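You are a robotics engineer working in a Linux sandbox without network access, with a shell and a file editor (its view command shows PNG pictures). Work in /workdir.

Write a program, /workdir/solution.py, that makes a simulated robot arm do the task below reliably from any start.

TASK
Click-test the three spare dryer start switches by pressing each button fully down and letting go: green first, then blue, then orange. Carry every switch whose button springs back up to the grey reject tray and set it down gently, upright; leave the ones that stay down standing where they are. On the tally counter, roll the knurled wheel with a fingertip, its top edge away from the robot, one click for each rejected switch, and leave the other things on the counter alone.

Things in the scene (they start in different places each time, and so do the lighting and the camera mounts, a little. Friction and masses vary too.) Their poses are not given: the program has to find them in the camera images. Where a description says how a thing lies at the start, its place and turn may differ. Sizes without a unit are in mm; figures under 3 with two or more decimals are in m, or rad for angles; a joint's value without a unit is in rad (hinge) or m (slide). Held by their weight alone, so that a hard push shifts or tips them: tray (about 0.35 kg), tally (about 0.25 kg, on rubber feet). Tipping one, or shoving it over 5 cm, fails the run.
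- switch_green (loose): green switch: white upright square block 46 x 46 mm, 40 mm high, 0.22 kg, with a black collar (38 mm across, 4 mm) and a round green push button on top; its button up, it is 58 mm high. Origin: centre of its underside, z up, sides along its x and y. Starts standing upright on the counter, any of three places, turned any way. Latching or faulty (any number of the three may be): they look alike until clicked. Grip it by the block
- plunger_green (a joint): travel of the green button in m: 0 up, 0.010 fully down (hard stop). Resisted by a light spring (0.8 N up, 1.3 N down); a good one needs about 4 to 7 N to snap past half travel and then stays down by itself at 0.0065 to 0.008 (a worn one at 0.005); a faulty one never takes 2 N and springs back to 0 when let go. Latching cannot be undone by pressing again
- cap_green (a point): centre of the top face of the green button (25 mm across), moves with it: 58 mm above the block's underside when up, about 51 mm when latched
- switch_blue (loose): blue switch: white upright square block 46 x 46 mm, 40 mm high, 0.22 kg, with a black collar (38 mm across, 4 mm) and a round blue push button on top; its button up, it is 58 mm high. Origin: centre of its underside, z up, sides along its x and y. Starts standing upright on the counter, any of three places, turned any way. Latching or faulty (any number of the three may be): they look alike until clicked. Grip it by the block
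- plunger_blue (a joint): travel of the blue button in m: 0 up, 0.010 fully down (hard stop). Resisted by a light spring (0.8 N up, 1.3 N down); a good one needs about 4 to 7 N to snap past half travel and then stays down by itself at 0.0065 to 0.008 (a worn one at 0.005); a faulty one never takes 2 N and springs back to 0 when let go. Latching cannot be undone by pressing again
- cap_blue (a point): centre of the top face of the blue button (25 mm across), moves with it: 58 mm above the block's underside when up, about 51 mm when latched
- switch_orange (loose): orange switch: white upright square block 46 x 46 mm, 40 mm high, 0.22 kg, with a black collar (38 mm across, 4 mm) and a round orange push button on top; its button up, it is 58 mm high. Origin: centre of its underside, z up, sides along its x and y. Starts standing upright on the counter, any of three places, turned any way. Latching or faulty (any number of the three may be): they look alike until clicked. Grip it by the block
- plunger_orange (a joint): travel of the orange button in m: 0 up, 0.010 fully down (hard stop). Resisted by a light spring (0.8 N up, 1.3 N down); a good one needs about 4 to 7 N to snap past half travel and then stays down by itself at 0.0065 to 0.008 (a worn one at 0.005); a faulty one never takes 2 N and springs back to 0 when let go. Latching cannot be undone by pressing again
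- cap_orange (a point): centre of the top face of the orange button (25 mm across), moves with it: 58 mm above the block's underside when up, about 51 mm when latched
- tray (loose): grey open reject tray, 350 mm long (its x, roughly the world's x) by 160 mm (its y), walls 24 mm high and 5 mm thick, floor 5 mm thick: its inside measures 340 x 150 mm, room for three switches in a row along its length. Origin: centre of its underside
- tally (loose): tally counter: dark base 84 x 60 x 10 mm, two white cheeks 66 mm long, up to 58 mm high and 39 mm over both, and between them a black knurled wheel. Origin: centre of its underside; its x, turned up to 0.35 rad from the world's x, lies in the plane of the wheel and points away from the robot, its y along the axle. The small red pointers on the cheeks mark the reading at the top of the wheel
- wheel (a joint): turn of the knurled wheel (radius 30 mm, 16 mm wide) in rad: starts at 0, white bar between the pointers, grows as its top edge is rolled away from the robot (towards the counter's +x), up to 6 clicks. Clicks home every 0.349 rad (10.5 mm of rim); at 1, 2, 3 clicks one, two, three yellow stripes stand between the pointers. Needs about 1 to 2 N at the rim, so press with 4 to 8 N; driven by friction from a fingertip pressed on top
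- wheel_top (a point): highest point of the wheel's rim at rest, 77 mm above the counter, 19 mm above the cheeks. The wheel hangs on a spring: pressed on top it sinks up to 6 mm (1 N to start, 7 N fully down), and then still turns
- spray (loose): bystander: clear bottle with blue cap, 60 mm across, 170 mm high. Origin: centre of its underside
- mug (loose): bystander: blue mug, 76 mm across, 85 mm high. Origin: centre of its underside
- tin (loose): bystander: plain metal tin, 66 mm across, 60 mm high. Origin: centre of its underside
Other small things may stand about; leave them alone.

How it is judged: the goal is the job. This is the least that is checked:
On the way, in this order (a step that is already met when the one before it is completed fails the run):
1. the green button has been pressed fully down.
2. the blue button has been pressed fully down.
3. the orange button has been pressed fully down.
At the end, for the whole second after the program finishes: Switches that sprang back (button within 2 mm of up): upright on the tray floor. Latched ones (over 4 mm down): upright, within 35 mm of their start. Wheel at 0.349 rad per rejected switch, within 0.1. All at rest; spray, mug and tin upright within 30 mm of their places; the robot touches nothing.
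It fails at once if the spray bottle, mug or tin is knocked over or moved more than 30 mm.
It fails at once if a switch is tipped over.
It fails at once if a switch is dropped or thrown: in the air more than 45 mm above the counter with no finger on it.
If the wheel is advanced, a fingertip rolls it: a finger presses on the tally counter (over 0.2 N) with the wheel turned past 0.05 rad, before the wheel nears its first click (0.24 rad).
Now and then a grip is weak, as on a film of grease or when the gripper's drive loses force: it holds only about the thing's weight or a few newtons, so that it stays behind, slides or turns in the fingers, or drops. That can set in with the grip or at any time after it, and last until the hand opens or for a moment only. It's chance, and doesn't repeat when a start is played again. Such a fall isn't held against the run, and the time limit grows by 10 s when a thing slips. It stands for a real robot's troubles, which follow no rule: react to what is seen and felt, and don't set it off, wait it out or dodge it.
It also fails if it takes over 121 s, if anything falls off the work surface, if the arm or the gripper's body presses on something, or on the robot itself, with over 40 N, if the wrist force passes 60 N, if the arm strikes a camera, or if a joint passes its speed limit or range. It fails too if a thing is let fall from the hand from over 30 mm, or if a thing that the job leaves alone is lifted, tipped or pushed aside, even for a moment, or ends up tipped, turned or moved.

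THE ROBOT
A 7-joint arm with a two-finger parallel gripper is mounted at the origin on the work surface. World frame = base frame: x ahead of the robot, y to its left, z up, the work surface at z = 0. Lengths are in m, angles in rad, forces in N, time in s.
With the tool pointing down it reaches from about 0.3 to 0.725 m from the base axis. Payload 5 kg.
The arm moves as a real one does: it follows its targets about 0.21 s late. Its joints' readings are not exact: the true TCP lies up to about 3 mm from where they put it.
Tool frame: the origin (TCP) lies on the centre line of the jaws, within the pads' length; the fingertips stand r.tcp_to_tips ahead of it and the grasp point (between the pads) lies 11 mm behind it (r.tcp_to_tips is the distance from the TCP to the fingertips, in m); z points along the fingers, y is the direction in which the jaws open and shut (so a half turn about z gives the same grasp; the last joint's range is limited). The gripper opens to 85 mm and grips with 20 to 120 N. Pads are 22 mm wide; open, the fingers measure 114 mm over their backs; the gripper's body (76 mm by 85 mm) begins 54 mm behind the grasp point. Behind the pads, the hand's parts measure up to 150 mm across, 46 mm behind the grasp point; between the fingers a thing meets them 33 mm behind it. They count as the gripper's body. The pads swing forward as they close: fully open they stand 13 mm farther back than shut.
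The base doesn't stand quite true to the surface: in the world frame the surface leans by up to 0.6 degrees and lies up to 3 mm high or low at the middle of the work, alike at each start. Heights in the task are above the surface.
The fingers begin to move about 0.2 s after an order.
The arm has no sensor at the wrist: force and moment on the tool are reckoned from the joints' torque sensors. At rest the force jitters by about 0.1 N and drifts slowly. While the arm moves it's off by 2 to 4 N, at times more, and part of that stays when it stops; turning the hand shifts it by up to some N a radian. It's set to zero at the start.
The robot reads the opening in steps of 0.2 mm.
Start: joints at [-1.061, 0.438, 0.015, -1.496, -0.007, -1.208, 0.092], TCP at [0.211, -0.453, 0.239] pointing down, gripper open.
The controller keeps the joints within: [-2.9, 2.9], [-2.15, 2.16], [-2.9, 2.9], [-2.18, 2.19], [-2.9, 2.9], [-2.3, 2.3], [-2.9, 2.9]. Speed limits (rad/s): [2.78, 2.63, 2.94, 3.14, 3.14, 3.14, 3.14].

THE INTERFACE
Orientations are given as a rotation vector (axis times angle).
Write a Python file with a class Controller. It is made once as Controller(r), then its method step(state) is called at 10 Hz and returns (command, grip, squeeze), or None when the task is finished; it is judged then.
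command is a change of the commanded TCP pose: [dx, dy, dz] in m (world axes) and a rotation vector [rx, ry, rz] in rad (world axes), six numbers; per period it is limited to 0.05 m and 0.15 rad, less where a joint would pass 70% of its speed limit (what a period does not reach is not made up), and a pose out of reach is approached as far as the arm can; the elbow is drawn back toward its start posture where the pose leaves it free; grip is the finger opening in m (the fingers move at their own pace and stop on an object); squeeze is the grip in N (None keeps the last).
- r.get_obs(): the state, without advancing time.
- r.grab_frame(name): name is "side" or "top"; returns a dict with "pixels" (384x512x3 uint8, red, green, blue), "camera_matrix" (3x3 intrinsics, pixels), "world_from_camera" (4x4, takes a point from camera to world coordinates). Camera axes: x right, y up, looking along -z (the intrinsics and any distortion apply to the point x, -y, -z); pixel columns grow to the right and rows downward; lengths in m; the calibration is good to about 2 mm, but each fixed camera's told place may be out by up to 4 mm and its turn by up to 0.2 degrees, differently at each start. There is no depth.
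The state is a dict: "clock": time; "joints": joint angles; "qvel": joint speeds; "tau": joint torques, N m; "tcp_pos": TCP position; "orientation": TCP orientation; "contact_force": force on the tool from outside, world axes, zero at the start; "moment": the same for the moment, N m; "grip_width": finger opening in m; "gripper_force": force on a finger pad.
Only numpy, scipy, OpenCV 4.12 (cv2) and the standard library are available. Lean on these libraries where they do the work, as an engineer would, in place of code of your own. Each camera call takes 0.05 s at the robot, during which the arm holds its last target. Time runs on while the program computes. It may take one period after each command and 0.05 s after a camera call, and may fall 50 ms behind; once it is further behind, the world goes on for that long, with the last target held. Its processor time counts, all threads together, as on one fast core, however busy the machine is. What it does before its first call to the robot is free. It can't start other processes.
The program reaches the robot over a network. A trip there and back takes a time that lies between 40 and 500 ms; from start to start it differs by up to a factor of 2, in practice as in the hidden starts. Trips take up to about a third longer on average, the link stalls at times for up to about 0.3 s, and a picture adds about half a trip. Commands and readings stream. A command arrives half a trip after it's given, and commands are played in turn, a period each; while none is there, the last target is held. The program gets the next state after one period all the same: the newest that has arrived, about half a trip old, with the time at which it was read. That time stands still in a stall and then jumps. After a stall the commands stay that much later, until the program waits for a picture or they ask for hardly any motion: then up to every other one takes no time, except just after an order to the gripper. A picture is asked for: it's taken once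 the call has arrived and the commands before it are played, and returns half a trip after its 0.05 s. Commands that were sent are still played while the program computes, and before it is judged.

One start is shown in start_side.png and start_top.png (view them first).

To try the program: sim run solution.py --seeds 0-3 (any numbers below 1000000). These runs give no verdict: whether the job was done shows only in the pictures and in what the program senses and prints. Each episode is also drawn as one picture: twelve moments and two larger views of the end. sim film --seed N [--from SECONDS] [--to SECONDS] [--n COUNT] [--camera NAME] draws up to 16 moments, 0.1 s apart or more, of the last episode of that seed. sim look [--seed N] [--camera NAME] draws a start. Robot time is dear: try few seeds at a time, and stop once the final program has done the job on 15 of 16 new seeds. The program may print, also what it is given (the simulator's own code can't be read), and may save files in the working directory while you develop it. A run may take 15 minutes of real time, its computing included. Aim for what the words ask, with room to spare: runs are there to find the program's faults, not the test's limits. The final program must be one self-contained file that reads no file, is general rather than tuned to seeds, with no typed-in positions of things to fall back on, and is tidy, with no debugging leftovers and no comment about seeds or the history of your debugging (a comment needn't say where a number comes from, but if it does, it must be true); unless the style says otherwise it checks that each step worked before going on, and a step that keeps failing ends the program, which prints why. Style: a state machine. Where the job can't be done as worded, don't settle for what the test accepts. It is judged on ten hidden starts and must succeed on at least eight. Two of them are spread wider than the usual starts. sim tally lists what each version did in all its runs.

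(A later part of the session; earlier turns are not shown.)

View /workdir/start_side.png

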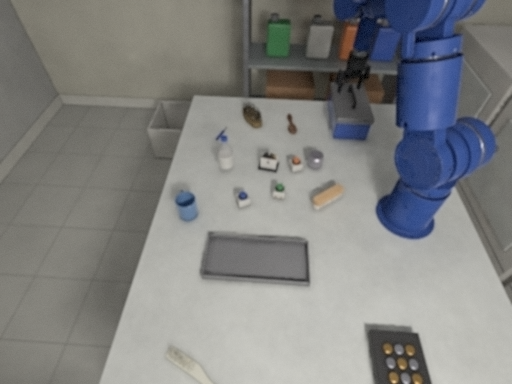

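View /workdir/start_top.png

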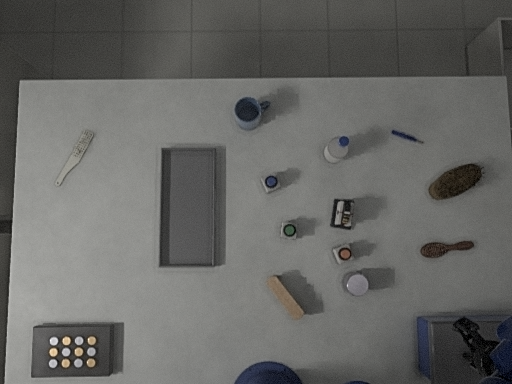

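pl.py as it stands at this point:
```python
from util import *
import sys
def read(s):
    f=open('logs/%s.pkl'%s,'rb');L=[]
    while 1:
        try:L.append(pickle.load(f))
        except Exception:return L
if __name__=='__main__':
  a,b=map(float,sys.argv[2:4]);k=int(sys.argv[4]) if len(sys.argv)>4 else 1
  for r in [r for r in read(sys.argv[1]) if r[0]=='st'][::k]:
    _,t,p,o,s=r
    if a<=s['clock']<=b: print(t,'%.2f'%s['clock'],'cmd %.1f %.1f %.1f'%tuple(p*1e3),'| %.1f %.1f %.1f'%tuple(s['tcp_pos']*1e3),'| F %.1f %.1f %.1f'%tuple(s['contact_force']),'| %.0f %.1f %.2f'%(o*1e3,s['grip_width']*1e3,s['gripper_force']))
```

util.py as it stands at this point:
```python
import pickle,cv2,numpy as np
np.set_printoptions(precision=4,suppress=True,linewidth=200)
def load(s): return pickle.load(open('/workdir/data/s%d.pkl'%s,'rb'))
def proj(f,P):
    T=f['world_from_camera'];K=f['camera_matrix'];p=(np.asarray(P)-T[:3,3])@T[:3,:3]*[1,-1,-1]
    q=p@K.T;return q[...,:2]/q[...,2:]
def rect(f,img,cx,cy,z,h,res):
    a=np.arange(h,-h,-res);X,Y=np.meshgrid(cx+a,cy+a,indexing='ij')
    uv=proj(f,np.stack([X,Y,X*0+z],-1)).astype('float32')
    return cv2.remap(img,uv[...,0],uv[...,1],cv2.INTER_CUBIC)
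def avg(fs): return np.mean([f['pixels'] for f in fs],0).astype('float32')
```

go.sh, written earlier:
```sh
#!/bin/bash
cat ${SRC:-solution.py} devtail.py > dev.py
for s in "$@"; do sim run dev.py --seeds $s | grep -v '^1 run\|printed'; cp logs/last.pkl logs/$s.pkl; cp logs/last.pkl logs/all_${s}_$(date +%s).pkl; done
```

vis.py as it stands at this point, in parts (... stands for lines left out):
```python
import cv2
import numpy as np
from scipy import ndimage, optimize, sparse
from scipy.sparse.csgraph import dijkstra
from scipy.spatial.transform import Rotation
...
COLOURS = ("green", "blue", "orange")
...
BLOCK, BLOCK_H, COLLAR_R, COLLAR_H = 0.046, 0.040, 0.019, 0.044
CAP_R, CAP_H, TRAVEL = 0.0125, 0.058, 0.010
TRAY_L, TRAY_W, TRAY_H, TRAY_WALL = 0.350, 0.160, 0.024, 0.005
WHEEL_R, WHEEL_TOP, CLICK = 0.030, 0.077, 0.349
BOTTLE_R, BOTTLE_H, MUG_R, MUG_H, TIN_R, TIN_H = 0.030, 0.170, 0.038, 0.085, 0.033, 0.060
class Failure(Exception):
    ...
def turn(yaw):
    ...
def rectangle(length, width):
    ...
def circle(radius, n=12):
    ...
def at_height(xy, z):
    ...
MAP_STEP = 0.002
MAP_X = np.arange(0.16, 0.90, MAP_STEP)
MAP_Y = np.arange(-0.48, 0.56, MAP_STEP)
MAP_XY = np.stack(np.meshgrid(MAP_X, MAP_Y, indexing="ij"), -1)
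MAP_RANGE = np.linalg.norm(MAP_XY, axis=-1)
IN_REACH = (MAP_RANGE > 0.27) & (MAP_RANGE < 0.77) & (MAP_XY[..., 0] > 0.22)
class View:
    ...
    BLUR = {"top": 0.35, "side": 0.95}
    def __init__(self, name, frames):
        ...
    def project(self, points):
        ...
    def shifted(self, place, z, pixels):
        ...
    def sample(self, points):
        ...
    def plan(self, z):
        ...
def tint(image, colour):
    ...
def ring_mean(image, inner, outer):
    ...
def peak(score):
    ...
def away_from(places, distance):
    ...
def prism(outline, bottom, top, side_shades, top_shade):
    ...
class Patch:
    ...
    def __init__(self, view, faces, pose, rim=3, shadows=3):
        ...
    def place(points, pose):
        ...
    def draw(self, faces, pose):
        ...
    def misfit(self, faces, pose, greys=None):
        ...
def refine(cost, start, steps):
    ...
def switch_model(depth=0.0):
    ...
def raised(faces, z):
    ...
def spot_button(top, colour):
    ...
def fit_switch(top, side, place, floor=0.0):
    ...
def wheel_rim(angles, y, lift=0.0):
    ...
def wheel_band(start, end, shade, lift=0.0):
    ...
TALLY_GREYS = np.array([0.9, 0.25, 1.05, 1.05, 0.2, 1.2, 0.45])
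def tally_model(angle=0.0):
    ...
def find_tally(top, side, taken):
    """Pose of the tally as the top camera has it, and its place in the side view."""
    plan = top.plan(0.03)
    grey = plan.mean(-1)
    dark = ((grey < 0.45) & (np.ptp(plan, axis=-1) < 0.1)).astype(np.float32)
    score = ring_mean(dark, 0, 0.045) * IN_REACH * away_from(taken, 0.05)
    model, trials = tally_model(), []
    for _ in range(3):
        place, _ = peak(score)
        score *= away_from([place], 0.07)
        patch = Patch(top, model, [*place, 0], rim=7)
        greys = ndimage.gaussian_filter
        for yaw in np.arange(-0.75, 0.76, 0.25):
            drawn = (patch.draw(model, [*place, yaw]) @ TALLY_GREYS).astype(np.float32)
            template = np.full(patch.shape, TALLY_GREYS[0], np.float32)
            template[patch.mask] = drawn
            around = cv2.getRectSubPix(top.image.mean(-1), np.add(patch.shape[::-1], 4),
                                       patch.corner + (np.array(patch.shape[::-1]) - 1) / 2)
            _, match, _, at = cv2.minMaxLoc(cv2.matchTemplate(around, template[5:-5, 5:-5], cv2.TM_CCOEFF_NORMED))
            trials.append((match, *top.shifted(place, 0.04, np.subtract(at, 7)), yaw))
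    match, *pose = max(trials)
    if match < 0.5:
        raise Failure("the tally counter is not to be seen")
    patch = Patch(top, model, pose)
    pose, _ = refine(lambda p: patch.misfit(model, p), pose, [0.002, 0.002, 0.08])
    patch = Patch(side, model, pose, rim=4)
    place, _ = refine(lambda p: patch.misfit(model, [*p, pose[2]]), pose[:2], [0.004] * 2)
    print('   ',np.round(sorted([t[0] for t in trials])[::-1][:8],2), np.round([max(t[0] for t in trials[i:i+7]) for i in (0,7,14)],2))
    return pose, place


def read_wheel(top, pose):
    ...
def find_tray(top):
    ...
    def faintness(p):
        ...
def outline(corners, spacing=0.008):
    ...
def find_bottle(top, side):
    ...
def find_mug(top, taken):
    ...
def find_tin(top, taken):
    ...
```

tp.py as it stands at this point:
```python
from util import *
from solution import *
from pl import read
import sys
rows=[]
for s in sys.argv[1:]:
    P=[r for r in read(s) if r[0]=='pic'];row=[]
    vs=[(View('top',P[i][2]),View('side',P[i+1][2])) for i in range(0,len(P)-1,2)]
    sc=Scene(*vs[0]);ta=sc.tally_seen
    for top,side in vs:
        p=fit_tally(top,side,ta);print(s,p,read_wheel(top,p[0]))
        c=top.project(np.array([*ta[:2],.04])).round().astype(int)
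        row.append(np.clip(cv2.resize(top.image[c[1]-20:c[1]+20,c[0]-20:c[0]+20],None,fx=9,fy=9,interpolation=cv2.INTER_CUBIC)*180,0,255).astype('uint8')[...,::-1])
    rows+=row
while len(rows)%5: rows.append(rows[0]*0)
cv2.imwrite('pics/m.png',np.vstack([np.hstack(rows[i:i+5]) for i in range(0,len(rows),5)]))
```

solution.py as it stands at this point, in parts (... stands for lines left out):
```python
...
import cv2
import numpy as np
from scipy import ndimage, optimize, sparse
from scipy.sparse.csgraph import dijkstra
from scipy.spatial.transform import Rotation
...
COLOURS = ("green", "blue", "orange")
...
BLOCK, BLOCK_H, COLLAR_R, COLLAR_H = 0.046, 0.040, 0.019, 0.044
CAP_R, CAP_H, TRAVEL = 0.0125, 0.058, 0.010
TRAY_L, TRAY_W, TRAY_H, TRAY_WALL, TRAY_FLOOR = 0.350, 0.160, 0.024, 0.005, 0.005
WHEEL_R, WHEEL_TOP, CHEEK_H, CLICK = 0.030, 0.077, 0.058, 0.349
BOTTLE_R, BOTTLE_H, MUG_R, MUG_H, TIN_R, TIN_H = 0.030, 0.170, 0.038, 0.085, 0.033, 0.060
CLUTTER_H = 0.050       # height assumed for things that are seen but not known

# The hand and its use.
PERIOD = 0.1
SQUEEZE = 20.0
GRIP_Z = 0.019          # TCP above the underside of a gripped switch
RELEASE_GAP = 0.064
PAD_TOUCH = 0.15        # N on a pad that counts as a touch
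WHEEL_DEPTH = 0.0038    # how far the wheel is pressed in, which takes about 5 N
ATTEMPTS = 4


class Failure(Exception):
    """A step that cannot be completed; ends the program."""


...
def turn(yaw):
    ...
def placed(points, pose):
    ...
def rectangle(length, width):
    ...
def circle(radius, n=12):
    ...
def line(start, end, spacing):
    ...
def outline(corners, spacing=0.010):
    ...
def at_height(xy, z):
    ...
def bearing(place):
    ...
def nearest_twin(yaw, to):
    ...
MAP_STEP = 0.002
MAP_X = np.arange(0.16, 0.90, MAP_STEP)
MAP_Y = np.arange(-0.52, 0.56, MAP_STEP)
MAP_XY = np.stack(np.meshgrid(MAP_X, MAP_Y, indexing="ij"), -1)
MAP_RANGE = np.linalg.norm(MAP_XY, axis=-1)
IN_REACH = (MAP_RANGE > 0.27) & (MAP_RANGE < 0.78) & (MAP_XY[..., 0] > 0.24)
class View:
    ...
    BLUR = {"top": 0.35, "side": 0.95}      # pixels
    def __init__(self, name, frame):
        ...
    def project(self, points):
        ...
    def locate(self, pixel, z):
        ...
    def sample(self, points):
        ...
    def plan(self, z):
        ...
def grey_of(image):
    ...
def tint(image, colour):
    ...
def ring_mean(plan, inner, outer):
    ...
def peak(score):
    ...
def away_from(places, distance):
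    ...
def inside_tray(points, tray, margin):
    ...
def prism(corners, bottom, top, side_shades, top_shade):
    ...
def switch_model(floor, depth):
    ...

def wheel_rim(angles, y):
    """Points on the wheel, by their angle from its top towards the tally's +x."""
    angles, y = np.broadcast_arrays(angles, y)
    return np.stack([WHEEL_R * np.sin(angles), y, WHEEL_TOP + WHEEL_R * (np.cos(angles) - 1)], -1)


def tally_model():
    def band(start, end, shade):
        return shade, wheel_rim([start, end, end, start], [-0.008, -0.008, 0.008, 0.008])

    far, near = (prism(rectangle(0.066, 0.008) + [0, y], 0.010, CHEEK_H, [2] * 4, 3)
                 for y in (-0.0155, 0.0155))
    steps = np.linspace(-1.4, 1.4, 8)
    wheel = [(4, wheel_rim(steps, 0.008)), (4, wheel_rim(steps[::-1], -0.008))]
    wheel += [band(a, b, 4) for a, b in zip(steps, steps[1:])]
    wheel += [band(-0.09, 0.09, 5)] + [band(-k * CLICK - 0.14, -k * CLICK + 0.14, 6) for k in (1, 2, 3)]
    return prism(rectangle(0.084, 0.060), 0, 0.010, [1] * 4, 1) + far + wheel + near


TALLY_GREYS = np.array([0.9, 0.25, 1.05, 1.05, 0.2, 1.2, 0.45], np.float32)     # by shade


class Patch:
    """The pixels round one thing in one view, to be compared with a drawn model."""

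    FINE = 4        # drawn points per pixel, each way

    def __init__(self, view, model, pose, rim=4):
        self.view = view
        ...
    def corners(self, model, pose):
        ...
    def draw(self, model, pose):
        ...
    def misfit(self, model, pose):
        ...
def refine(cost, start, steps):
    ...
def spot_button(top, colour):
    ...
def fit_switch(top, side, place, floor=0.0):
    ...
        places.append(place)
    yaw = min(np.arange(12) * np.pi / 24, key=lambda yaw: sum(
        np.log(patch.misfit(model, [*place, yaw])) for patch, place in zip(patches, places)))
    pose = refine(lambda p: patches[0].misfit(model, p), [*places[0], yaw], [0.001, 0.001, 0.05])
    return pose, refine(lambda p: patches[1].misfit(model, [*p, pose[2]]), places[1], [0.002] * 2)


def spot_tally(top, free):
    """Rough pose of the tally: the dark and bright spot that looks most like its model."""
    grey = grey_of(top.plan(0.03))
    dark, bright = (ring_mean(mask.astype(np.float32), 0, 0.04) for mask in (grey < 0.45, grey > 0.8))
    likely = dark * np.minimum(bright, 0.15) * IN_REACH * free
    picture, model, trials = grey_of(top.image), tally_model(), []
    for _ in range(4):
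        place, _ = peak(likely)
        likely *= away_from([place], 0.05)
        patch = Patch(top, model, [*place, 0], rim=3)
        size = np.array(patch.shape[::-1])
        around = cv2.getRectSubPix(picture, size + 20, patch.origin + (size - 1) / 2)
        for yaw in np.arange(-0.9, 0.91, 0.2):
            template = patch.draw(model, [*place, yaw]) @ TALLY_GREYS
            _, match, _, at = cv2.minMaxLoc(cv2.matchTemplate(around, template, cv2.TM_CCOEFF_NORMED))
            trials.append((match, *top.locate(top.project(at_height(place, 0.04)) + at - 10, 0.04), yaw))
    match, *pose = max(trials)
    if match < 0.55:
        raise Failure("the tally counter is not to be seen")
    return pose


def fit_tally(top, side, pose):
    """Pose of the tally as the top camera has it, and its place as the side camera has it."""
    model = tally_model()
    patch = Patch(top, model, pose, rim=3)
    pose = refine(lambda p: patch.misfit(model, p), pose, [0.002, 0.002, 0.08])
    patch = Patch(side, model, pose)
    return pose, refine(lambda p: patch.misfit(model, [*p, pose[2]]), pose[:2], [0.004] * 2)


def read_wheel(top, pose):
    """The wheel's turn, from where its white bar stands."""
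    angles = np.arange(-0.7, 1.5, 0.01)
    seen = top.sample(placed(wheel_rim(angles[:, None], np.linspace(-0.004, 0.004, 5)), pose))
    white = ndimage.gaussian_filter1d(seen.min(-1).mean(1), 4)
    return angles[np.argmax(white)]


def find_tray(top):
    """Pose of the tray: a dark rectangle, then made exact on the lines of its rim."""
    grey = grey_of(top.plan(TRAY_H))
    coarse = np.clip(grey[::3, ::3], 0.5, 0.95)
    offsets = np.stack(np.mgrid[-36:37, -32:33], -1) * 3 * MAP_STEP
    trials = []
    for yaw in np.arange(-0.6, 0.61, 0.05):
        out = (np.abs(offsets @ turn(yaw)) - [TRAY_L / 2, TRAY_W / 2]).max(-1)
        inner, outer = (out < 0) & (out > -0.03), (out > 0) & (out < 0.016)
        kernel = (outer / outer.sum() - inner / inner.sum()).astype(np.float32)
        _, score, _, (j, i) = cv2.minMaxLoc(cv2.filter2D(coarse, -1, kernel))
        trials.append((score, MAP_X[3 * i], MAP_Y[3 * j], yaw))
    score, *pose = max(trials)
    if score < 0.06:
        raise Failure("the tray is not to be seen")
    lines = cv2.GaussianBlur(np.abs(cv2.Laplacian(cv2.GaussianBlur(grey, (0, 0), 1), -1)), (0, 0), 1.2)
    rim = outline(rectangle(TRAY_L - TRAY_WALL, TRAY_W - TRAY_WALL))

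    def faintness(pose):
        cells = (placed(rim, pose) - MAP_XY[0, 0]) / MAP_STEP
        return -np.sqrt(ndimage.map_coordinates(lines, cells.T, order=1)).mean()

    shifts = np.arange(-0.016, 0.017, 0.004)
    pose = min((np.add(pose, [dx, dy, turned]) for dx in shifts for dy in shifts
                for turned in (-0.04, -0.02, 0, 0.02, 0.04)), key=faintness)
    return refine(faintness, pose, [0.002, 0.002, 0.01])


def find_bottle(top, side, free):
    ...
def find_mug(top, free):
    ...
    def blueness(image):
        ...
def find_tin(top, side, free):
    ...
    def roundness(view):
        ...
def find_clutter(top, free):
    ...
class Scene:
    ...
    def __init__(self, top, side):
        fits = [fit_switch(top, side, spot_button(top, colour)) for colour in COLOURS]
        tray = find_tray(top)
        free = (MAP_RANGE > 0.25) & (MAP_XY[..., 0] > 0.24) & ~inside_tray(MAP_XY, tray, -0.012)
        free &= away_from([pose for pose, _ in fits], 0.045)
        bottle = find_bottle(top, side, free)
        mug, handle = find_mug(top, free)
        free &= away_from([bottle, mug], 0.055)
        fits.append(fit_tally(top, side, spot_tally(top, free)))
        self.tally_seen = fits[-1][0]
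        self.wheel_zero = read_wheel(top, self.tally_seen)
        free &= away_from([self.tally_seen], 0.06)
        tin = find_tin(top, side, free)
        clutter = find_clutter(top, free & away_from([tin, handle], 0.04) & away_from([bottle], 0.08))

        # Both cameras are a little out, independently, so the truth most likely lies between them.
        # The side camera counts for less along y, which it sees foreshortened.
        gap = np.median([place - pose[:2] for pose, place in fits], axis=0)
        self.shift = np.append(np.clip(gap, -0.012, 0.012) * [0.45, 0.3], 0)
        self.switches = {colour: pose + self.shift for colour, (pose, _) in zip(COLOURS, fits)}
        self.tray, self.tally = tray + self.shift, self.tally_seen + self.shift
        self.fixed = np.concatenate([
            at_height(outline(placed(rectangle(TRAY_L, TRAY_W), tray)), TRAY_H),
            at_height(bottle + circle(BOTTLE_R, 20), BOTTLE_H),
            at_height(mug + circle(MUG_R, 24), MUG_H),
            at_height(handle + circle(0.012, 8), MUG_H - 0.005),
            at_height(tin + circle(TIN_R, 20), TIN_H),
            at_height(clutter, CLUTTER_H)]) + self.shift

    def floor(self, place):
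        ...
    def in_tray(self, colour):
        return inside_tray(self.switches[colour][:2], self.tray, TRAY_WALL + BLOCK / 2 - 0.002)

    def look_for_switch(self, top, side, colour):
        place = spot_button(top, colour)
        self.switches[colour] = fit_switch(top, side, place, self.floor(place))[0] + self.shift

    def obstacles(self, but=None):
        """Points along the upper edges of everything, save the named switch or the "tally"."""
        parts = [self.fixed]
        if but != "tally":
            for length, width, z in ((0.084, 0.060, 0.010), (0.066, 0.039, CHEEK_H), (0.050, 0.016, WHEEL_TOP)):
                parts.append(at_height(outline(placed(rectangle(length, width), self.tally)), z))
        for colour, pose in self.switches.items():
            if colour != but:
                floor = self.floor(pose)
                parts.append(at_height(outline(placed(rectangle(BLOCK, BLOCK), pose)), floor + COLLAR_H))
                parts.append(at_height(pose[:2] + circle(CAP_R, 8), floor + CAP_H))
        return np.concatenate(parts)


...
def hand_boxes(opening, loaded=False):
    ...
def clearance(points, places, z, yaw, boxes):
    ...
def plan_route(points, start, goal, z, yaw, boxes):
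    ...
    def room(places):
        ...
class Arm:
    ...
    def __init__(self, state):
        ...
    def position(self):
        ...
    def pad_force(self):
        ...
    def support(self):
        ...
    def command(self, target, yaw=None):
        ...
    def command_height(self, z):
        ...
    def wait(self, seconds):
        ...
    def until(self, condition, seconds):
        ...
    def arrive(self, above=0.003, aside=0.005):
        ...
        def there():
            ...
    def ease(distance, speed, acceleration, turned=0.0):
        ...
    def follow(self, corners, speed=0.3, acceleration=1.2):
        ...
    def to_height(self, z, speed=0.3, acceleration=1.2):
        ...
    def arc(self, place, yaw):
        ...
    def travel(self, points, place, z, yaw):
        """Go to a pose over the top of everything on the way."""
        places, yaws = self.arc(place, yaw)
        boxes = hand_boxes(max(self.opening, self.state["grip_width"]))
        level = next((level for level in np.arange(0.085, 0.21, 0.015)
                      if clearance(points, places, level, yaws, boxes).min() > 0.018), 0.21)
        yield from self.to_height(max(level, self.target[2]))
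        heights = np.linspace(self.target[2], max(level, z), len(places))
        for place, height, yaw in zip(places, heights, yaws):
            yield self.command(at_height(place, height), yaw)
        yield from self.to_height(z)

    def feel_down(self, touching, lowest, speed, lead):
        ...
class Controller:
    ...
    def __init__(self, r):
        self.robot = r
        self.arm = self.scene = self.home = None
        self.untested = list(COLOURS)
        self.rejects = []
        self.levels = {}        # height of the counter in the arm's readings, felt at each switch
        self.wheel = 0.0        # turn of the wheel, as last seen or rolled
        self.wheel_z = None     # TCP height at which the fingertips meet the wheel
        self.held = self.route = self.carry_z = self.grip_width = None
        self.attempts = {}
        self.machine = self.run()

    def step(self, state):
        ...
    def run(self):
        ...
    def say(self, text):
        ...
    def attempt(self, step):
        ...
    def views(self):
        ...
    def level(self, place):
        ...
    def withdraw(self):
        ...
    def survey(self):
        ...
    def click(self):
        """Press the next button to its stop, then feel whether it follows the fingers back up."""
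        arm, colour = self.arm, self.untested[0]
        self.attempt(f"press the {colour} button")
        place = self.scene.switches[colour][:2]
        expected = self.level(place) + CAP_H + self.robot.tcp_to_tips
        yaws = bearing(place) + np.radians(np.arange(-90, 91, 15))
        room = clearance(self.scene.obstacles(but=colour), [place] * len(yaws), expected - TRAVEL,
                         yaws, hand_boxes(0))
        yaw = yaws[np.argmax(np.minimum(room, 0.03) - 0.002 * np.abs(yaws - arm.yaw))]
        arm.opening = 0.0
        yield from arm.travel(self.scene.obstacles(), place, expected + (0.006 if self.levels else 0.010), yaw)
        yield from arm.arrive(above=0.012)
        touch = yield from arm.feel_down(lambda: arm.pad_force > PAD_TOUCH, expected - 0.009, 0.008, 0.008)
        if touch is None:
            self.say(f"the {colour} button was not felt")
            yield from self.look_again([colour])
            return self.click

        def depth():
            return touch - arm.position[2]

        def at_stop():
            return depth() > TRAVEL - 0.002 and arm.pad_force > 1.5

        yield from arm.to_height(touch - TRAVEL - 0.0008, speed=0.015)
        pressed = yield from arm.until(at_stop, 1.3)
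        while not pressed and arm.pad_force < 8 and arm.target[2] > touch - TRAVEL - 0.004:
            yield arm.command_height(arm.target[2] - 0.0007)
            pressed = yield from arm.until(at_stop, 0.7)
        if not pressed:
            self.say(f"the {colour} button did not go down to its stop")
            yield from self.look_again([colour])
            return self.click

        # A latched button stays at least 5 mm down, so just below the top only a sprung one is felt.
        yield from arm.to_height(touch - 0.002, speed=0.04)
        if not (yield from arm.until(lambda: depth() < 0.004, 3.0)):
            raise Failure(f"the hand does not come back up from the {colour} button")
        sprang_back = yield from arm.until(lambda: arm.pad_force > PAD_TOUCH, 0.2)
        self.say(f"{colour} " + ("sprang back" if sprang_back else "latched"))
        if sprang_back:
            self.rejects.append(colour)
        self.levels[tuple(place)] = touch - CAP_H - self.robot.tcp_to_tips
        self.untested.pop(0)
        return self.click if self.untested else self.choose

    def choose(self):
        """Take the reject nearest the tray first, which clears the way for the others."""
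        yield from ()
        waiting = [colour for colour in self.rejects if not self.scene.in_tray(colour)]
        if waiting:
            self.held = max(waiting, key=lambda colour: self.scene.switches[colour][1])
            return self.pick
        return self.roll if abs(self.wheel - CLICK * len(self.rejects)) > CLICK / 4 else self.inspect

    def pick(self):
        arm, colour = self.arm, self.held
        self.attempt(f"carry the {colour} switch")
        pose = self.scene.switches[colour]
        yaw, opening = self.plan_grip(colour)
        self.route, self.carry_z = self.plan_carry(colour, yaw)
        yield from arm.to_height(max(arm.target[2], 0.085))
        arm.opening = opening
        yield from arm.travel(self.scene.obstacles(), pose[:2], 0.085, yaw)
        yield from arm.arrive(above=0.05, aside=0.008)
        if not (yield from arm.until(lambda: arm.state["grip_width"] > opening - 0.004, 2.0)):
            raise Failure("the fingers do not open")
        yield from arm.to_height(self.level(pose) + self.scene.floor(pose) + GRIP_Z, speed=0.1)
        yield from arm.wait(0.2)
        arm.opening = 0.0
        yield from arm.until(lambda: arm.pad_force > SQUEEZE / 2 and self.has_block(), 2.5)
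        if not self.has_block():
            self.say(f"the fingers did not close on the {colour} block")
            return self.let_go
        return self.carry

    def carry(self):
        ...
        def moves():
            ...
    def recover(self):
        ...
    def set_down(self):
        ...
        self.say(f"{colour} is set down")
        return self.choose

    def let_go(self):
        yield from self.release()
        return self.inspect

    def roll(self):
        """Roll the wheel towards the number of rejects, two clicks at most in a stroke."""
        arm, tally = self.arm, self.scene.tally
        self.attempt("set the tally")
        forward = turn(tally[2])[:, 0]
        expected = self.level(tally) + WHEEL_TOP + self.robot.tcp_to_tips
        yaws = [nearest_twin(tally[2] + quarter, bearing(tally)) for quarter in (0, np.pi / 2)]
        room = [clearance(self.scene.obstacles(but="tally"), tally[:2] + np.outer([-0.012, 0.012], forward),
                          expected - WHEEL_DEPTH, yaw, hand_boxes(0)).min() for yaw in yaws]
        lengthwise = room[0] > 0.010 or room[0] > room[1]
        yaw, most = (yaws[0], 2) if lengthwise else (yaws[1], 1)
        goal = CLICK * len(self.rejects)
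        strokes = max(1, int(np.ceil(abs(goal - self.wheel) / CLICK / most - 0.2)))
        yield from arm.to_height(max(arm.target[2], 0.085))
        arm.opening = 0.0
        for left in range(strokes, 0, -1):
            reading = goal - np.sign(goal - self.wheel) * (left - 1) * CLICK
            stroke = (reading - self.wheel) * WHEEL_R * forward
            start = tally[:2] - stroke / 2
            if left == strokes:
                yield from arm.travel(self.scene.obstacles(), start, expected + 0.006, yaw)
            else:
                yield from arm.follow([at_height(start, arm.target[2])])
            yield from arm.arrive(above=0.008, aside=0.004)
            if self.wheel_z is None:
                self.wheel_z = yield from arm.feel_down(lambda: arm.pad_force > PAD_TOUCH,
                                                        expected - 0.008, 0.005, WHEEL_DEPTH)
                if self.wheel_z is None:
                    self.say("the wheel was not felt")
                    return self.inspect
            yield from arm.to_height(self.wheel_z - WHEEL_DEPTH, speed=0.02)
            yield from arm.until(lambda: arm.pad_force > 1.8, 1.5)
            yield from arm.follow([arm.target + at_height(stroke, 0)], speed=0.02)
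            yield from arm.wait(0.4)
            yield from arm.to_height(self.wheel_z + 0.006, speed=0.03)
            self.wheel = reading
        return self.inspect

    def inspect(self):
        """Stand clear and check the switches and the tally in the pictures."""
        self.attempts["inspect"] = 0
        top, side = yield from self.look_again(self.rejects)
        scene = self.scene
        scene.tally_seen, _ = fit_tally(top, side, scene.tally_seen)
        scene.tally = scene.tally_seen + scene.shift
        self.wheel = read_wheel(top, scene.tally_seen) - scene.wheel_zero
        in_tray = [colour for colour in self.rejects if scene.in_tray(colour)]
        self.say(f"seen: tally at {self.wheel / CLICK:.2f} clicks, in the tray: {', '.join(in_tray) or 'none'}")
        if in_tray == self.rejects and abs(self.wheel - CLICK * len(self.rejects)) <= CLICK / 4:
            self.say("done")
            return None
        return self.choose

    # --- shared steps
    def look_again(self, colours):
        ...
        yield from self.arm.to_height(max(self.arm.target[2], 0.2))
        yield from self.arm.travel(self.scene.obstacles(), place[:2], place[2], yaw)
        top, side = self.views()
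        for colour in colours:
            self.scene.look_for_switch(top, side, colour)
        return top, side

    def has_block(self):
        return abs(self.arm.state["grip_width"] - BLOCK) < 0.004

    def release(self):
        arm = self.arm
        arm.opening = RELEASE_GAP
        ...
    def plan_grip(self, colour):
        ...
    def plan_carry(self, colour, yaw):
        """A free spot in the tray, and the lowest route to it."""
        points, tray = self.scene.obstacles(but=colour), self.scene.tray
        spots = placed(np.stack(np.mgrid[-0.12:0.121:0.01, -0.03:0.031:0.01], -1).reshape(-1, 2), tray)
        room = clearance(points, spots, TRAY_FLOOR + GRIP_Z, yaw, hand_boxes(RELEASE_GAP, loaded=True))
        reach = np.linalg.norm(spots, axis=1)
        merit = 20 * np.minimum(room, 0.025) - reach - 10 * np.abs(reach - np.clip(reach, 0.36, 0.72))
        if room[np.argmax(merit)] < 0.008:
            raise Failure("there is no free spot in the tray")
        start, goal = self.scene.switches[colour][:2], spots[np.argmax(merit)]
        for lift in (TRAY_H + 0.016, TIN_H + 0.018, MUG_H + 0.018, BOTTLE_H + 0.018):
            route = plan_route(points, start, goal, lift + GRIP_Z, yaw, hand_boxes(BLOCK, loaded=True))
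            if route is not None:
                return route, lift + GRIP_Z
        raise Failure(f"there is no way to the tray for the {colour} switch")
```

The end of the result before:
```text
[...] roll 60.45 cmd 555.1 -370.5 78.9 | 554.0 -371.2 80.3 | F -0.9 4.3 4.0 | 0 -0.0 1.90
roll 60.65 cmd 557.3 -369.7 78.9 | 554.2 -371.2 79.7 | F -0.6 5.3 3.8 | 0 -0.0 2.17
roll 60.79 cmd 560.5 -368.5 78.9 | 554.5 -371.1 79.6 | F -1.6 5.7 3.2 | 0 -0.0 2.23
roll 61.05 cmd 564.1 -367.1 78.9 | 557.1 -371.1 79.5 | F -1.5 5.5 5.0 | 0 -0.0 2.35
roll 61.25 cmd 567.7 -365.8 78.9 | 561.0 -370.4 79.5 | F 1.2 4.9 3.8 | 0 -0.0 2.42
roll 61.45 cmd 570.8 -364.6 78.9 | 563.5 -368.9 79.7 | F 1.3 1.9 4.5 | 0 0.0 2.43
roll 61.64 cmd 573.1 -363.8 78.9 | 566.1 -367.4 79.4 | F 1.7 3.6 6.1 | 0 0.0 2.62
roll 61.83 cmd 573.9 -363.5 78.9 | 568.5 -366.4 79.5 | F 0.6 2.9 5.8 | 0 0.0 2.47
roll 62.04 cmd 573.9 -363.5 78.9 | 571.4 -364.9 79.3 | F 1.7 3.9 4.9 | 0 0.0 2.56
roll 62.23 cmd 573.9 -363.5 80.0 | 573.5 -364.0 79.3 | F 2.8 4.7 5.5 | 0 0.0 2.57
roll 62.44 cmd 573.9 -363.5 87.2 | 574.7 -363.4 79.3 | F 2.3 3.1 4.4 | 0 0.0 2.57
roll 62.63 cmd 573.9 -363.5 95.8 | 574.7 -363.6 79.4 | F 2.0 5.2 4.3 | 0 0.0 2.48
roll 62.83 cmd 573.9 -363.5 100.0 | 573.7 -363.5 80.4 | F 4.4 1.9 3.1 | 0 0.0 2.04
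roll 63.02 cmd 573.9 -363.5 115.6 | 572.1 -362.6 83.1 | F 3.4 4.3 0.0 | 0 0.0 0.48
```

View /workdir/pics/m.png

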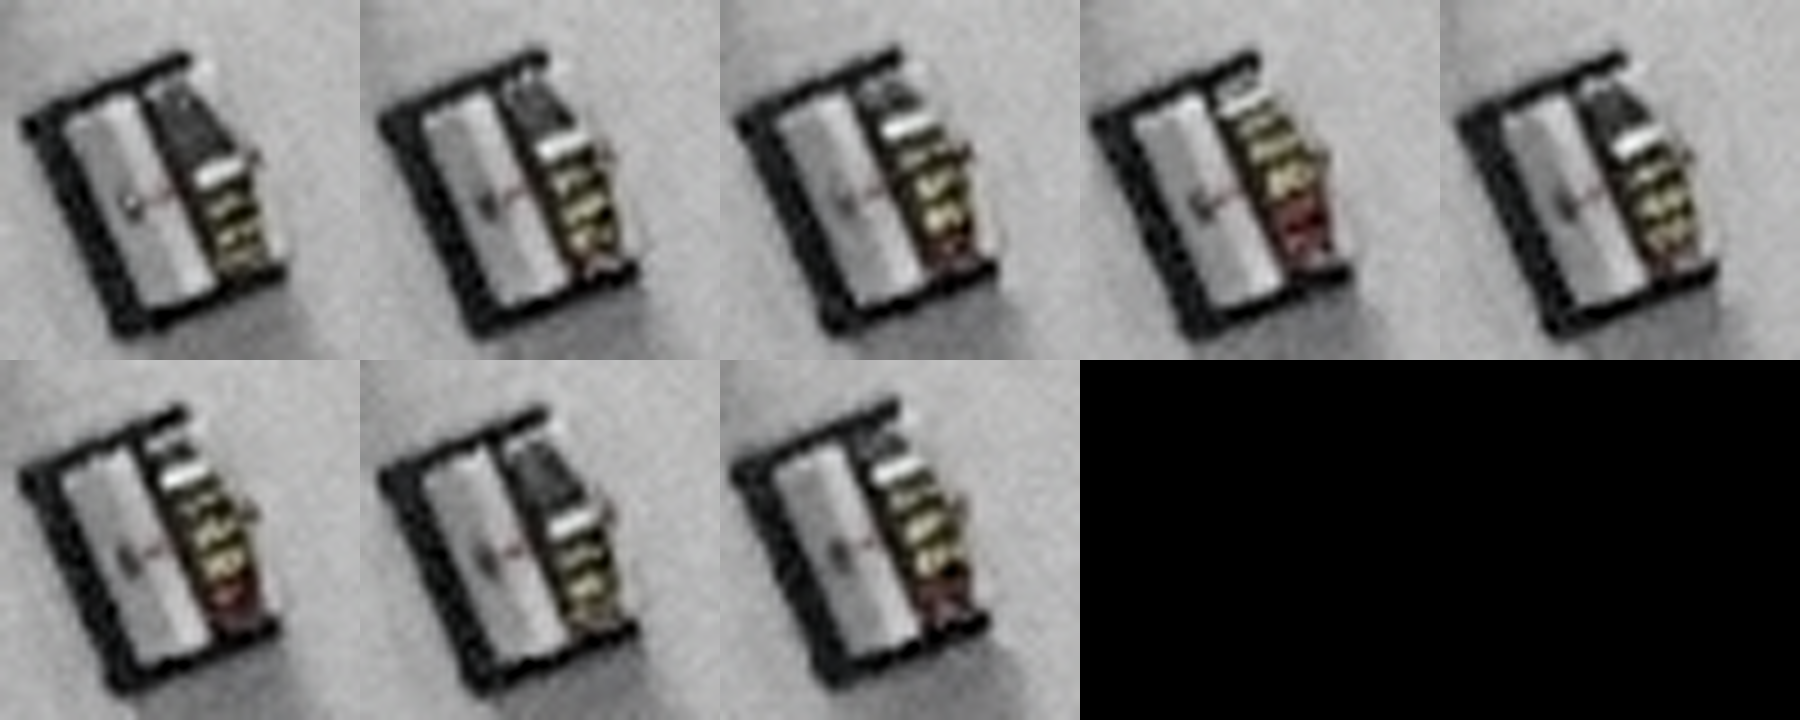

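```bash
cd /workdir; cp logs/1.pkl logs/wheel1.pkl; cat > t5.py <<'E'
from solution import *
from pl import *
P=[r for r in read('wheel1') if r[0]=='pic']
vs=[(View('top',P[i][2]),View('side',P[i+1][2])) for i in range(0,len(P)-1,2)]
sc=Scene(*vs[0]);rel=np.arange(-2.2,.4,.04);S=[];W=[]
for top,side in vs:
    p=fit_tally(top,side,sc.tally_seen)[0];a=read_wheel(top,p)
    S.append(top.sample(placed(wheel_rim((rel+a)[:,None],np.linspace(-.004,.004,5)),p)).mean(1));W.append(abs(rel+a)<.7)
S=np.array(S);W=np.array(W)[...,None]
for r,v,n in zip(rel,(S*W).sum(0)/np.maximum(W.sum(0),1),W.sum(0)):
    if n: print('%.2f'%r,v.round(2),n)
E
python3 t5.py
```

```text
-1.68 [0.32 0.16 0.15] [1]
-1.64 [0.28 0.12 0.11] [1]
-1.60 [0.3  0.14 0.13] [1]
-1.56 [0.35 0.19 0.18] [1]
-1.52 [0.41 0.24 0.23] [1]
-1.48 [0.46 0.3  0.28] [1]
-1.44 [0.5  0.35 0.33] [1]
-1.40 [0.52 0.38 0.35] [1]
-1.36 [0.36 0.26 0.21] [3]
-1.32 [0.31 0.22 0.17] [3]
-1.28 [0.3  0.22 0.16] [3]
-1.24 [0.37 0.31 0.23] [4]
-1.20 [0.51 0.45 0.36] [4]
-1.16 [0.64 0.59 0.49] [4]
-1.12 [0.72 0.68 0.58] [4]
-1.08 [0.76 0.73 0.62] [4]
-1.04 [0.74 0.71 0.6 ] [5]
-1.00 [0.63 0.6  0.49] [6]
-0.96 [0.5  0.48 0.36] [6]
-0.92 [0.39 0.37 0.25] [6]
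-0.88 [0.34 0.33 0.21] [6]
-0.84 [0.41 0.39 0.28] [6]
-0.80 [0.56 0.54 0.43] [6]
-0.76 [0.7  0.68 0.58] [6]
-0.72 [0.74 0.73 0.63] [7]
-0.68 [0.69 0.68 0.58] [8]
-0.64 [0.58 0.57 0.47] [8]
-0.60 [0.44 0.43 0.34] [8]
-0.56 [0.33 0.32 0.22] [8]
-0.52 [0.27 0.26 0.17] [8]
-0.48 [0.32 0.3  0.22] [8]
-0.44 [0.44 0.43 0.36] [8]
-0.40 [0.57 0.56 0.49] [8]
-0.36 [0.59 0.59 0.52] [8]
-0.32 [0.51 0.51 0.45] [8]
-0.28 [0.39 0.38 0.32] [7]
-0.24 [0.31 0.3  0.25] [7]
-0.20 [0.31 0.31 0.25] [7]
-0.16 [0.43 0.43 0.38] [7]
-0.12 [0.65 0.65 0.62] [7]
-0.08 [0.89 0.9  0.87] [7]
-0.04 [1.07 1.08 1.07] [7]
0.00 [1.13 1.14 1.13] [7]
0.04 [1.05 1.06 1.05] [5]
0.08 [0.88 0.89 0.88] [5]
0.12 [0.68 0.69 0.68] [5]
0.16 [0.47 0.47 0.46] [4]
0.20 [0.33 0.34 0.32] [4]
0.24 [0.28 0.29 0.27] [4]
0.28 [0.28 0.28 0.27] [4]
0.32 [0.3  0.3  0.29] [4]
0.36 [0.33 0.34 0.33] [3]
```

```bash
cd /workdir; python3 - <<'E'
s=open('solution.py').read()
def rep(a,b):
    global s
    assert s.count(a)==1,a
    s=s.replace(a,b)
def sec(a,b,new):
    i=s.index(a);rep(s[i:s.index(b,i)],new)

sec('def tally_model():','class Patch:','''def tally_model(angle):
    def band(start, end, shade):
        start, end = np.clip([start, end], -1.4, 1.4)
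        return shade, wheel_rim([start, end, end, start], [-0.008, -0.008, 0.008, 0.008])

    far, near = (prism(rectangle(0.066, 0.008) + [0, y], 0.010, CHEEK_H, [2] * 4, 3)
                 for y in (-0.0155, 0.0155))
    steps = np.linspace(-1.4, 1.4, 8)
    wheel = [(4, wheel_rim(steps, 0.008)), (4, wheel_rim(steps[::-1], -0.008))]
    wheel += [band(a, b, 4) for a, b in zip(steps, steps[1:])]
    wheel += [band(angle - k * CLICK - 0.1, angle - k * CLICK + 0.1, 6 if k else 5) for k in range(4)]
    return prism(rectangle(0.084, 0.060), 0, 0.010, [1] * 4, 1) + far + wheel + near


TALLY_GREYS = np.array([0.9, 0.25, 1.05, 1.05, 0.2, 1.2, 0.7], np.float32)      # by shade


''')
rep("def spot_tally(top, free):","def spot_tally(top, free, angle):")
rep("grey_of(top.image), tally_model(), []","grey_of(top.image), tally_model(angle), []")
rep("def fit_tally(top, side, pose):","def fit_tally(top, side, pose, angle):")
rep("    model = tally_model()\n","    model = tally_model(angle)\n")
rep("if match < 0.55:","if match < 0.5:")
sec('def read_wheel','def find_tray','''def read_wheel(top, pose):
    """The wheel's turn, from its rim: a white bar, three groups of yellow stripes, then red."""
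    angles, turns = np.arange(-0.75, 0.76, 0.025), np.arange(-0.4, 1.8, 0.005)
    rim = placed(wheel_rim(angles[:, None], np.linspace(-0.004, 0.004, 5)), pose)
    red, green, blue = top.sample(rim).mean(1).T
    seen = np.r_[green - green.mean(), 3 * (green - blue), 3 * (red - green)]
    along = angles - turns[:, None]
    bright = sum(height * np.exp(-0.5 * ((along + k * CLICK) / 0.095) ** 2)
                 for k, height in enumerate((0.9, 0.35, 0.5, 0.55)))
    drawn = np.c_[bright - bright.mean(1, keepdims=True),
                  0.3 * np.interp(along, [-1.4, -1.2, -0.6, -0.1], [0, 1, 1, 0]),
                  0.45 * np.interp(along, [-1.5, -1.1], [1, 0])]
    return turns[np.argmin(((drawn - seen) ** 2).sum(1))]


''')
rep("fit_tally(top, side, spot_tally(top, free)))","fit_tally(top, side, spot_tally(top, free, 0.0), 0.0))")
rep('''        self.tally_seen = fits[-1][0]
        self.wheel_zero = read_wheel(top, self.tally_seen)
        free &= away_from([self.tally_seen], 0.06)
''','''        tally = fits[-1][0]
        self.wheel_zero = read_wheel(top, tally)
        free &= away_from([tally], 0.06)
''')
rep("self.tally_seen + self.shift","tally + self.shift")
rep('''    def obstacles(self''','''    def look_at_tally(self, top, side, angle):
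        """Find the tally afresh and give the turn of its wheel, expected to be near `angle`."""
        pose = spot_tally(top, ~away_from([self.tally], 0.07), angle)
        for _ in range(2):
            pose, _ = fit_tally(top, side, pose, angle)
            angle = read_wheel(top, pose)
        self.tally = pose + self.shift
        return angle - self.wheel_zero

    def obstacles(self''')
rep('''        scene.tally_seen, _ = fit_tally(top, side, scene.tally_seen)
        scene.tally = scene.tally_seen + scene.shift
        self.wheel = read_wheel(top, scene.tally_seen) - scene.wheel_zero
''','''        self.wheel = scene.look_at_tally(top, side, self.wheel)
''')
rep('''        self.attempts["inspect"] = 0\n''','')
rep("WHEEL_DEPTH = 0.0038    # how far the wheel is pressed in, which takes about 5 N\n",
"""WHEEL_DEPTH = 0.0055    # how far the wheel is pressed in, which takes 5 to 6 N
LIFT_LOSS = 0.0012      # the hand draws back this much while it lifts off the wheel
WHEEL_TOLERANCE = 0.08
""")
s=s.replace("> CLICK / 4","> WHEEL_TOLERANCE").replace("<= CLICK / 4","<= WHEEL_TOLERANCE")
sec('    def roll(self):','    def inspect(self):','''    def roll(self):
        """Roll the wheel towards the number of rejects, one click a stroke."""
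        arm, tally = self.arm, self.scene.tally
        self.attempt("set the tally")
        forward = turn(tally[2])[:, 0]
        expected = self.level(tally) + WHEEL_TOP + self.robot.tcp_to_tips
        # The fingertips are longest across the jaws, so that way is preferred for the stroke.
        yaws = [nearest_twin(tally[2] + quarter, bearing(tally)) for quarter in (0, np.pi / 2)]
        room = [clearance(self.scene.obstacles(but="tally"), tally[:2] + np.outer([-0.015, 0.008], forward),
                          expected - WHEEL_DEPTH, yaw, hand_boxes(0)).min() for yaw in yaws]
        yaw = yaws[0] if room[0] > min(0.010, room[1]) else yaws[1]
        goal = CLICK * len(self.rejects)
        sense = np.sign(goal - self.wheel)
        strokes = max(1, round(abs(goal - self.wheel) / CLICK))
        yield from arm.to_height(max(arm.target[2], SAFE_Z))
        arm.opening = 0.0
        for left in range(strokes, 0, -1):
            reading = goal - sense * (left - 1) * CLICK
            stroke = ((reading - self.wheel) * WHEEL_R + LIFT_LOSS) * forward
            start = tally[:2] - stroke / 2
            # A sloping run-in takes up the joints' friction in the direction of the stroke.
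            yield from arm.travel(self.scene.obstacles(), start - 0.012 * sense * forward, expected + 0.012, yaw)
            if left == strokes:
                yield from arm.arrive(above=0.03, aside=0.008)
            yield from arm.follow([at_height(start, expected + 0.003)], speed=0.035)
            if self.wheel_z is None:
                yield from arm.arrive(above=0.006)
                self.wheel_z = yield from arm.feel_down(lambda: arm.pad_force > PAD_TOUCH,
                                                        expected - 0.008, 0.005, 0.004)
                if self.wheel_z is None:
                    self.say("the wheel was not felt")
                    return self.inspect
            # The hand sags when it is drawn towards the base, so it presses less deeply that way.
            yield from arm.to_height(self.wheel_z - WHEEL_DEPTH + 0.002 * (sense < 0), speed=0.02)
            yield from arm.wait(0.2)
            yield from arm.follow([arm.target + at_height(stroke, 0)], speed=0.02)
            yield from arm.wait(0.3)
            pressed = arm.pad_force > 0.75
            yield from arm.to_height(self.wheel_z + 0.014, speed=0.05)
            if not (yield from arm.until(lambda: arm.position[2] > self.wheel_z - 0.002, 4.0)):
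                raise Failure("the hand does not lift off the wheel")
            if not pressed:
                self.say("the wheel did not push back")
                self.wheel_z = None
                return self.inspect
            self.wheel = reading
        return self.inspect

''')
s=s.replace("max(arm.target[2], 0.085)","max(arm.target[2], SAFE_Z)").replace("pose[:2], 0.085, yaw","pose[:2], SAFE_Z, yaw").replace("np.arange(0.085, 0.21","np.arange(SAFE_Z, 0.21")
rep("RELEASE_GAP = 0.064\n","RELEASE_GAP = 0.064\nSAFE_Z = 0.085          # TCP height at which the fingers clear a switch\n")

sec('''        touch = yield from arm.feel_down(lambda: arm.pad_force > PAD_TOUCH, expected - 0.009''','''        self.say(f"{colour} " + (''','''        if colour not in self.button_z:
            touch = yield from arm.feel_down(lambda: arm.pad_force > PAD_TOUCH, expected - 0.009, 0.008, 0.008)
            if touch is not None:
                self.button_z[colour] = touch
        if colour not in self.button_z or not (yield from self.press(self.button_z[colour])):
            self.say(f"the {colour} button was not felt to reach its stop")
            yield from self.look_again([colour])
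            return self.click
        touch = self.button_z[colour]
        sprang_back = yield from self.follows_up(touch)
''')
rep('''    def has_block(self):''','''    def press(self, top):
        """Push a button from the height `top` down to its stop; tells whether the stop was felt."""
        arm = self.arm

        def at_stop():
            return top - arm.position[2] > TRAVEL - 0.002 and arm.pad_force > 1.5

        yield from arm.to_height(top - TRAVEL - 0.0008, speed=0.015)
        pressed = yield from arm.until(at_stop, 1.3)
        while not pressed and arm.pad_force < 8 and arm.target[2] > top - TRAVEL - 0.004:
            yield arm.command_height(arm.target[2] - 0.0006)
            pressed = yield from arm.until(at_stop, 0.8)
        return pressed

    def follows_up(self, top):
        """Let a button go.  A latched one stays 5 mm down or more; a sprung one is felt above that."""
        arm, felt = self.arm, {}
        yield from arm.to_height(top - 0.0015, speed=0.04)
        for period in range(50):
            depth = top - arm.position[2]
            if depth < 0.0037 and (depth > 0.0008 or arm.pad_force > PAD_TOUCH):
                felt[arm.state["clock"]] = arm.pad_force > PAD_TOUCH
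            if len(felt) > 1:
                return any(felt.values())
            if depth < 0.0008:
                break
            # Joint friction can swallow a reversal this small, so the target creeps on upwards.
            yield arm.command_height(min(arm.target[2] + 0.0003 * (period > 10), top + 0.006))
        # The hand passed that stretch between two readings: feel for the button from above.
        yield from arm.to_height(top + 0.008)
        yield from arm.arrive()
        return (yield from arm.feel_down(lambda: arm.pad_force > PAD_TOUCH, top - 0.003, 0.005, 0.004)) is not None

    def has_block(self):''')
rep("        self.wheel = 0.0 ","        self.button_z = {}      # TCP height at which the fingertips first met each button\n        self.wheel = 0.0 ")
rep("for lift in (TRAY_H + 0.016,","for lift in (TRAY_H + 0.022,")
open('solution.py','w').write(s)
E
cat > tp.py <<'E'
from util import *
from solution import *
from pl import read
import sys
rows=[]
for s in sys.argv[1:]:
    P=[r for r in read(s) if r[0]=='pic'];row=[]
    vs=[(View('top',P[i][2]),View('side',P[i+1][2])) for i in range(0,len(P)-1,2)]
    sc=Scene(*vs[0]);ta=sc.tally.copy();print('zero',sc.wheel_zero)
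    for top,side in vs:
        a=sc.look_at_tally(top,side,.5);print(s,sc.tally,'%.3f'%a)
        c=top.project(np.array([*ta[:2],.04])).round().astype(int)
        row.append(np.clip(cv2.resize(top.image[c[1]-20:c[1]+20,c[0]-20:c[0]+20],None,fx=9,fy=9,interpolation=cv2.INTER_CUBIC)*180,0,255).astype('uint8')[...,::-1])
    rows+=row
while len(rows)%5: rows.append(rows[0]*0)
cv2.imwrite('pics/m.png',np.vstack([np.hstack(rows[i:i+5]) for i in range(0,len(rows),5)]))
E
python3 tp.py wheel1 3; OMP_NUM_THREADS=1 python3 t4.py | grep -v '^ '; ./go.sh 2 4 6 12
```

```text
zero 0.0050000000000003375
wheel1 [ 0.5623 -0.3687  0.3648] 0.005
wheel1 [ 0.5633 -0.3672  0.3643] 0.285
wheel1 [ 0.5637 -0.3663  0.356 ] 0.530
wheel1 [ 0.5627 -0.3651  0.3611] 0.985
wheel1 [ 0.5625 -0.3665  0.3553] 0.365
wheel1 [ 0.5641 -0.3678  0.3578] 0.660
wheel1 [ 0.5637 -0.3673  0.3547] 0.060
wheel1 [ 0.5664 -0.3647  0.3614] 0.635
zero 3.3306690738754696e-16
3 [ 0.4586 -0.3458 -0.3402] -0.010
3 [ 0.4585 -0.3455 -0.3434] 0.645
0 1.94 [-0.0019 -0.0011  0.    ] -0.0 240
1 1.82 [ 0.     -0.0013  0.    ] 0.01 245
2 1.67 [0.0009 0.0005 0.    ] -0.0 244
3 1.77 [-0.0005 -0.0007  0.    ] 0.0 235
4 2.15 [ 0.0015 -0.0004  0.    ] 0.01 234
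5 1.50 [ 0.0001 -0.0003  0.    ] -0.01 247
6 1.50 [0.0012 0.0003 0.    ] -0.01 209
7 1.52 [ 0.0014 -0.0003  0.    ] -0.0 239
8 1.53 [-0.0011 -0.0018  0.    ] 0.0 236
9 1.54 [-0.0017  0.0017  0.    ] 0.0 240
10 1.52 [-0.0002  0.0004  0.    ] 0.0 236
11 1.50 [ 0.0029 -0.0013  0.    ] 0.01 240
12 1.52 [-0.0003 -0.0006  0.    ] -0.01 246
13 1.52 [-0.0026 -0.0005  0.    ] 0.0 222
14 1.51 [ 0.0015 -0.0014  0.    ] 0.0 246
15 1.51 [-0.0016  0.0003  0.    ] -0.0 178
16 1.50 [ 0.0023 -0.0005  0.    ] 0.01 232
17 1.53 [ 0.0024 -0.0027  0.    ] 0.0 209
18 1.53 [-0.0005  0.0003  0.    ] -0.01 232
19 1.58 [ 0.0009 -0.0024  0.    ] -0.0 235
seed 2: ran (74.74 s, 1.32 s of it while the program computed)
  peaks (forces smoothed over 0.04 s; joint_speed as a share of its limit): {'wrist_N': 20.53, 'joint_speed': 0.39}
      9.2 s  green sprang back
     15.8 s  blue sprang back
     22.1 s  orange latched
     36.2 s  blue is set down
     49.0 s  green is set down
     63.8 s  seen: tally at 1.53 clicks, in the tray: green, blue
     72.0 s  seen: tally at 1.92 clicks, in the tray: green, blue
     72.0 s  done
seed 2 drawn, picture: /workdir/pics/film_29_2.png
seed 4: ran (65.49 s, 1.28 s of it while the program computed)
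  peaks (forces smoothed over 0.04 s; joint_speed as a share of its limit): {'wrist_N': 43.7, 'joint_speed': 0.38}
      8.8 s  green sprang back
     14.5 s  blue latched
     21.2 s  orange sprang back
     33.2 s  green is set down
     47.0 s  orange is set down
     62.5 s  seen: tally at 2.02 clicks, in the tray: green, orange
     62.5 s  done
seed 4 drawn, picture: /workdir/pics/film_30_4.png
seed 6: ran (70.63 s, 1.45 s of it while the program computed)
  peaks (forces smoothed over 0.04 s; joint_speed as a share of its limit): {'wrist_N': 27.24, 'joint_speed': 0.39}
      7.6 s  green latched
     13.2 s  blue sprang back
     19.1 s  orange sprang back
     32.0 s  orange is set down
     46.1 s  blue is set down
     53.2 s  the wheel did not push back
     56.1 s  seen: tally at 0.95 clicks, in the tray: blue, orange
     67.8 s  seen: tally at 1.79 clicks, in the tray: blue, orange
     67.8 s  done
seed 6 drawn, picture: /workdir/pics/film_31_6.png
seed 12: ran (43.0 s, 1.32 s of it while the program computed)
  peaks (forces smoothed over 0.04 s; joint_speed as a share of its limit): {'wrist_N': 22.35, 'joint_speed': 0.38}
      8.8 s  green latched
     14.1 s  blue latched
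     20.1 s  orange sprang back
     30.6 s  orange is set down
     40.5 s  seen: tally at 0.89 clicks, in the tray: orange
     40.5 s  done
seed 12 drawn, picture: /workdir/pics/film_32_12.png
```

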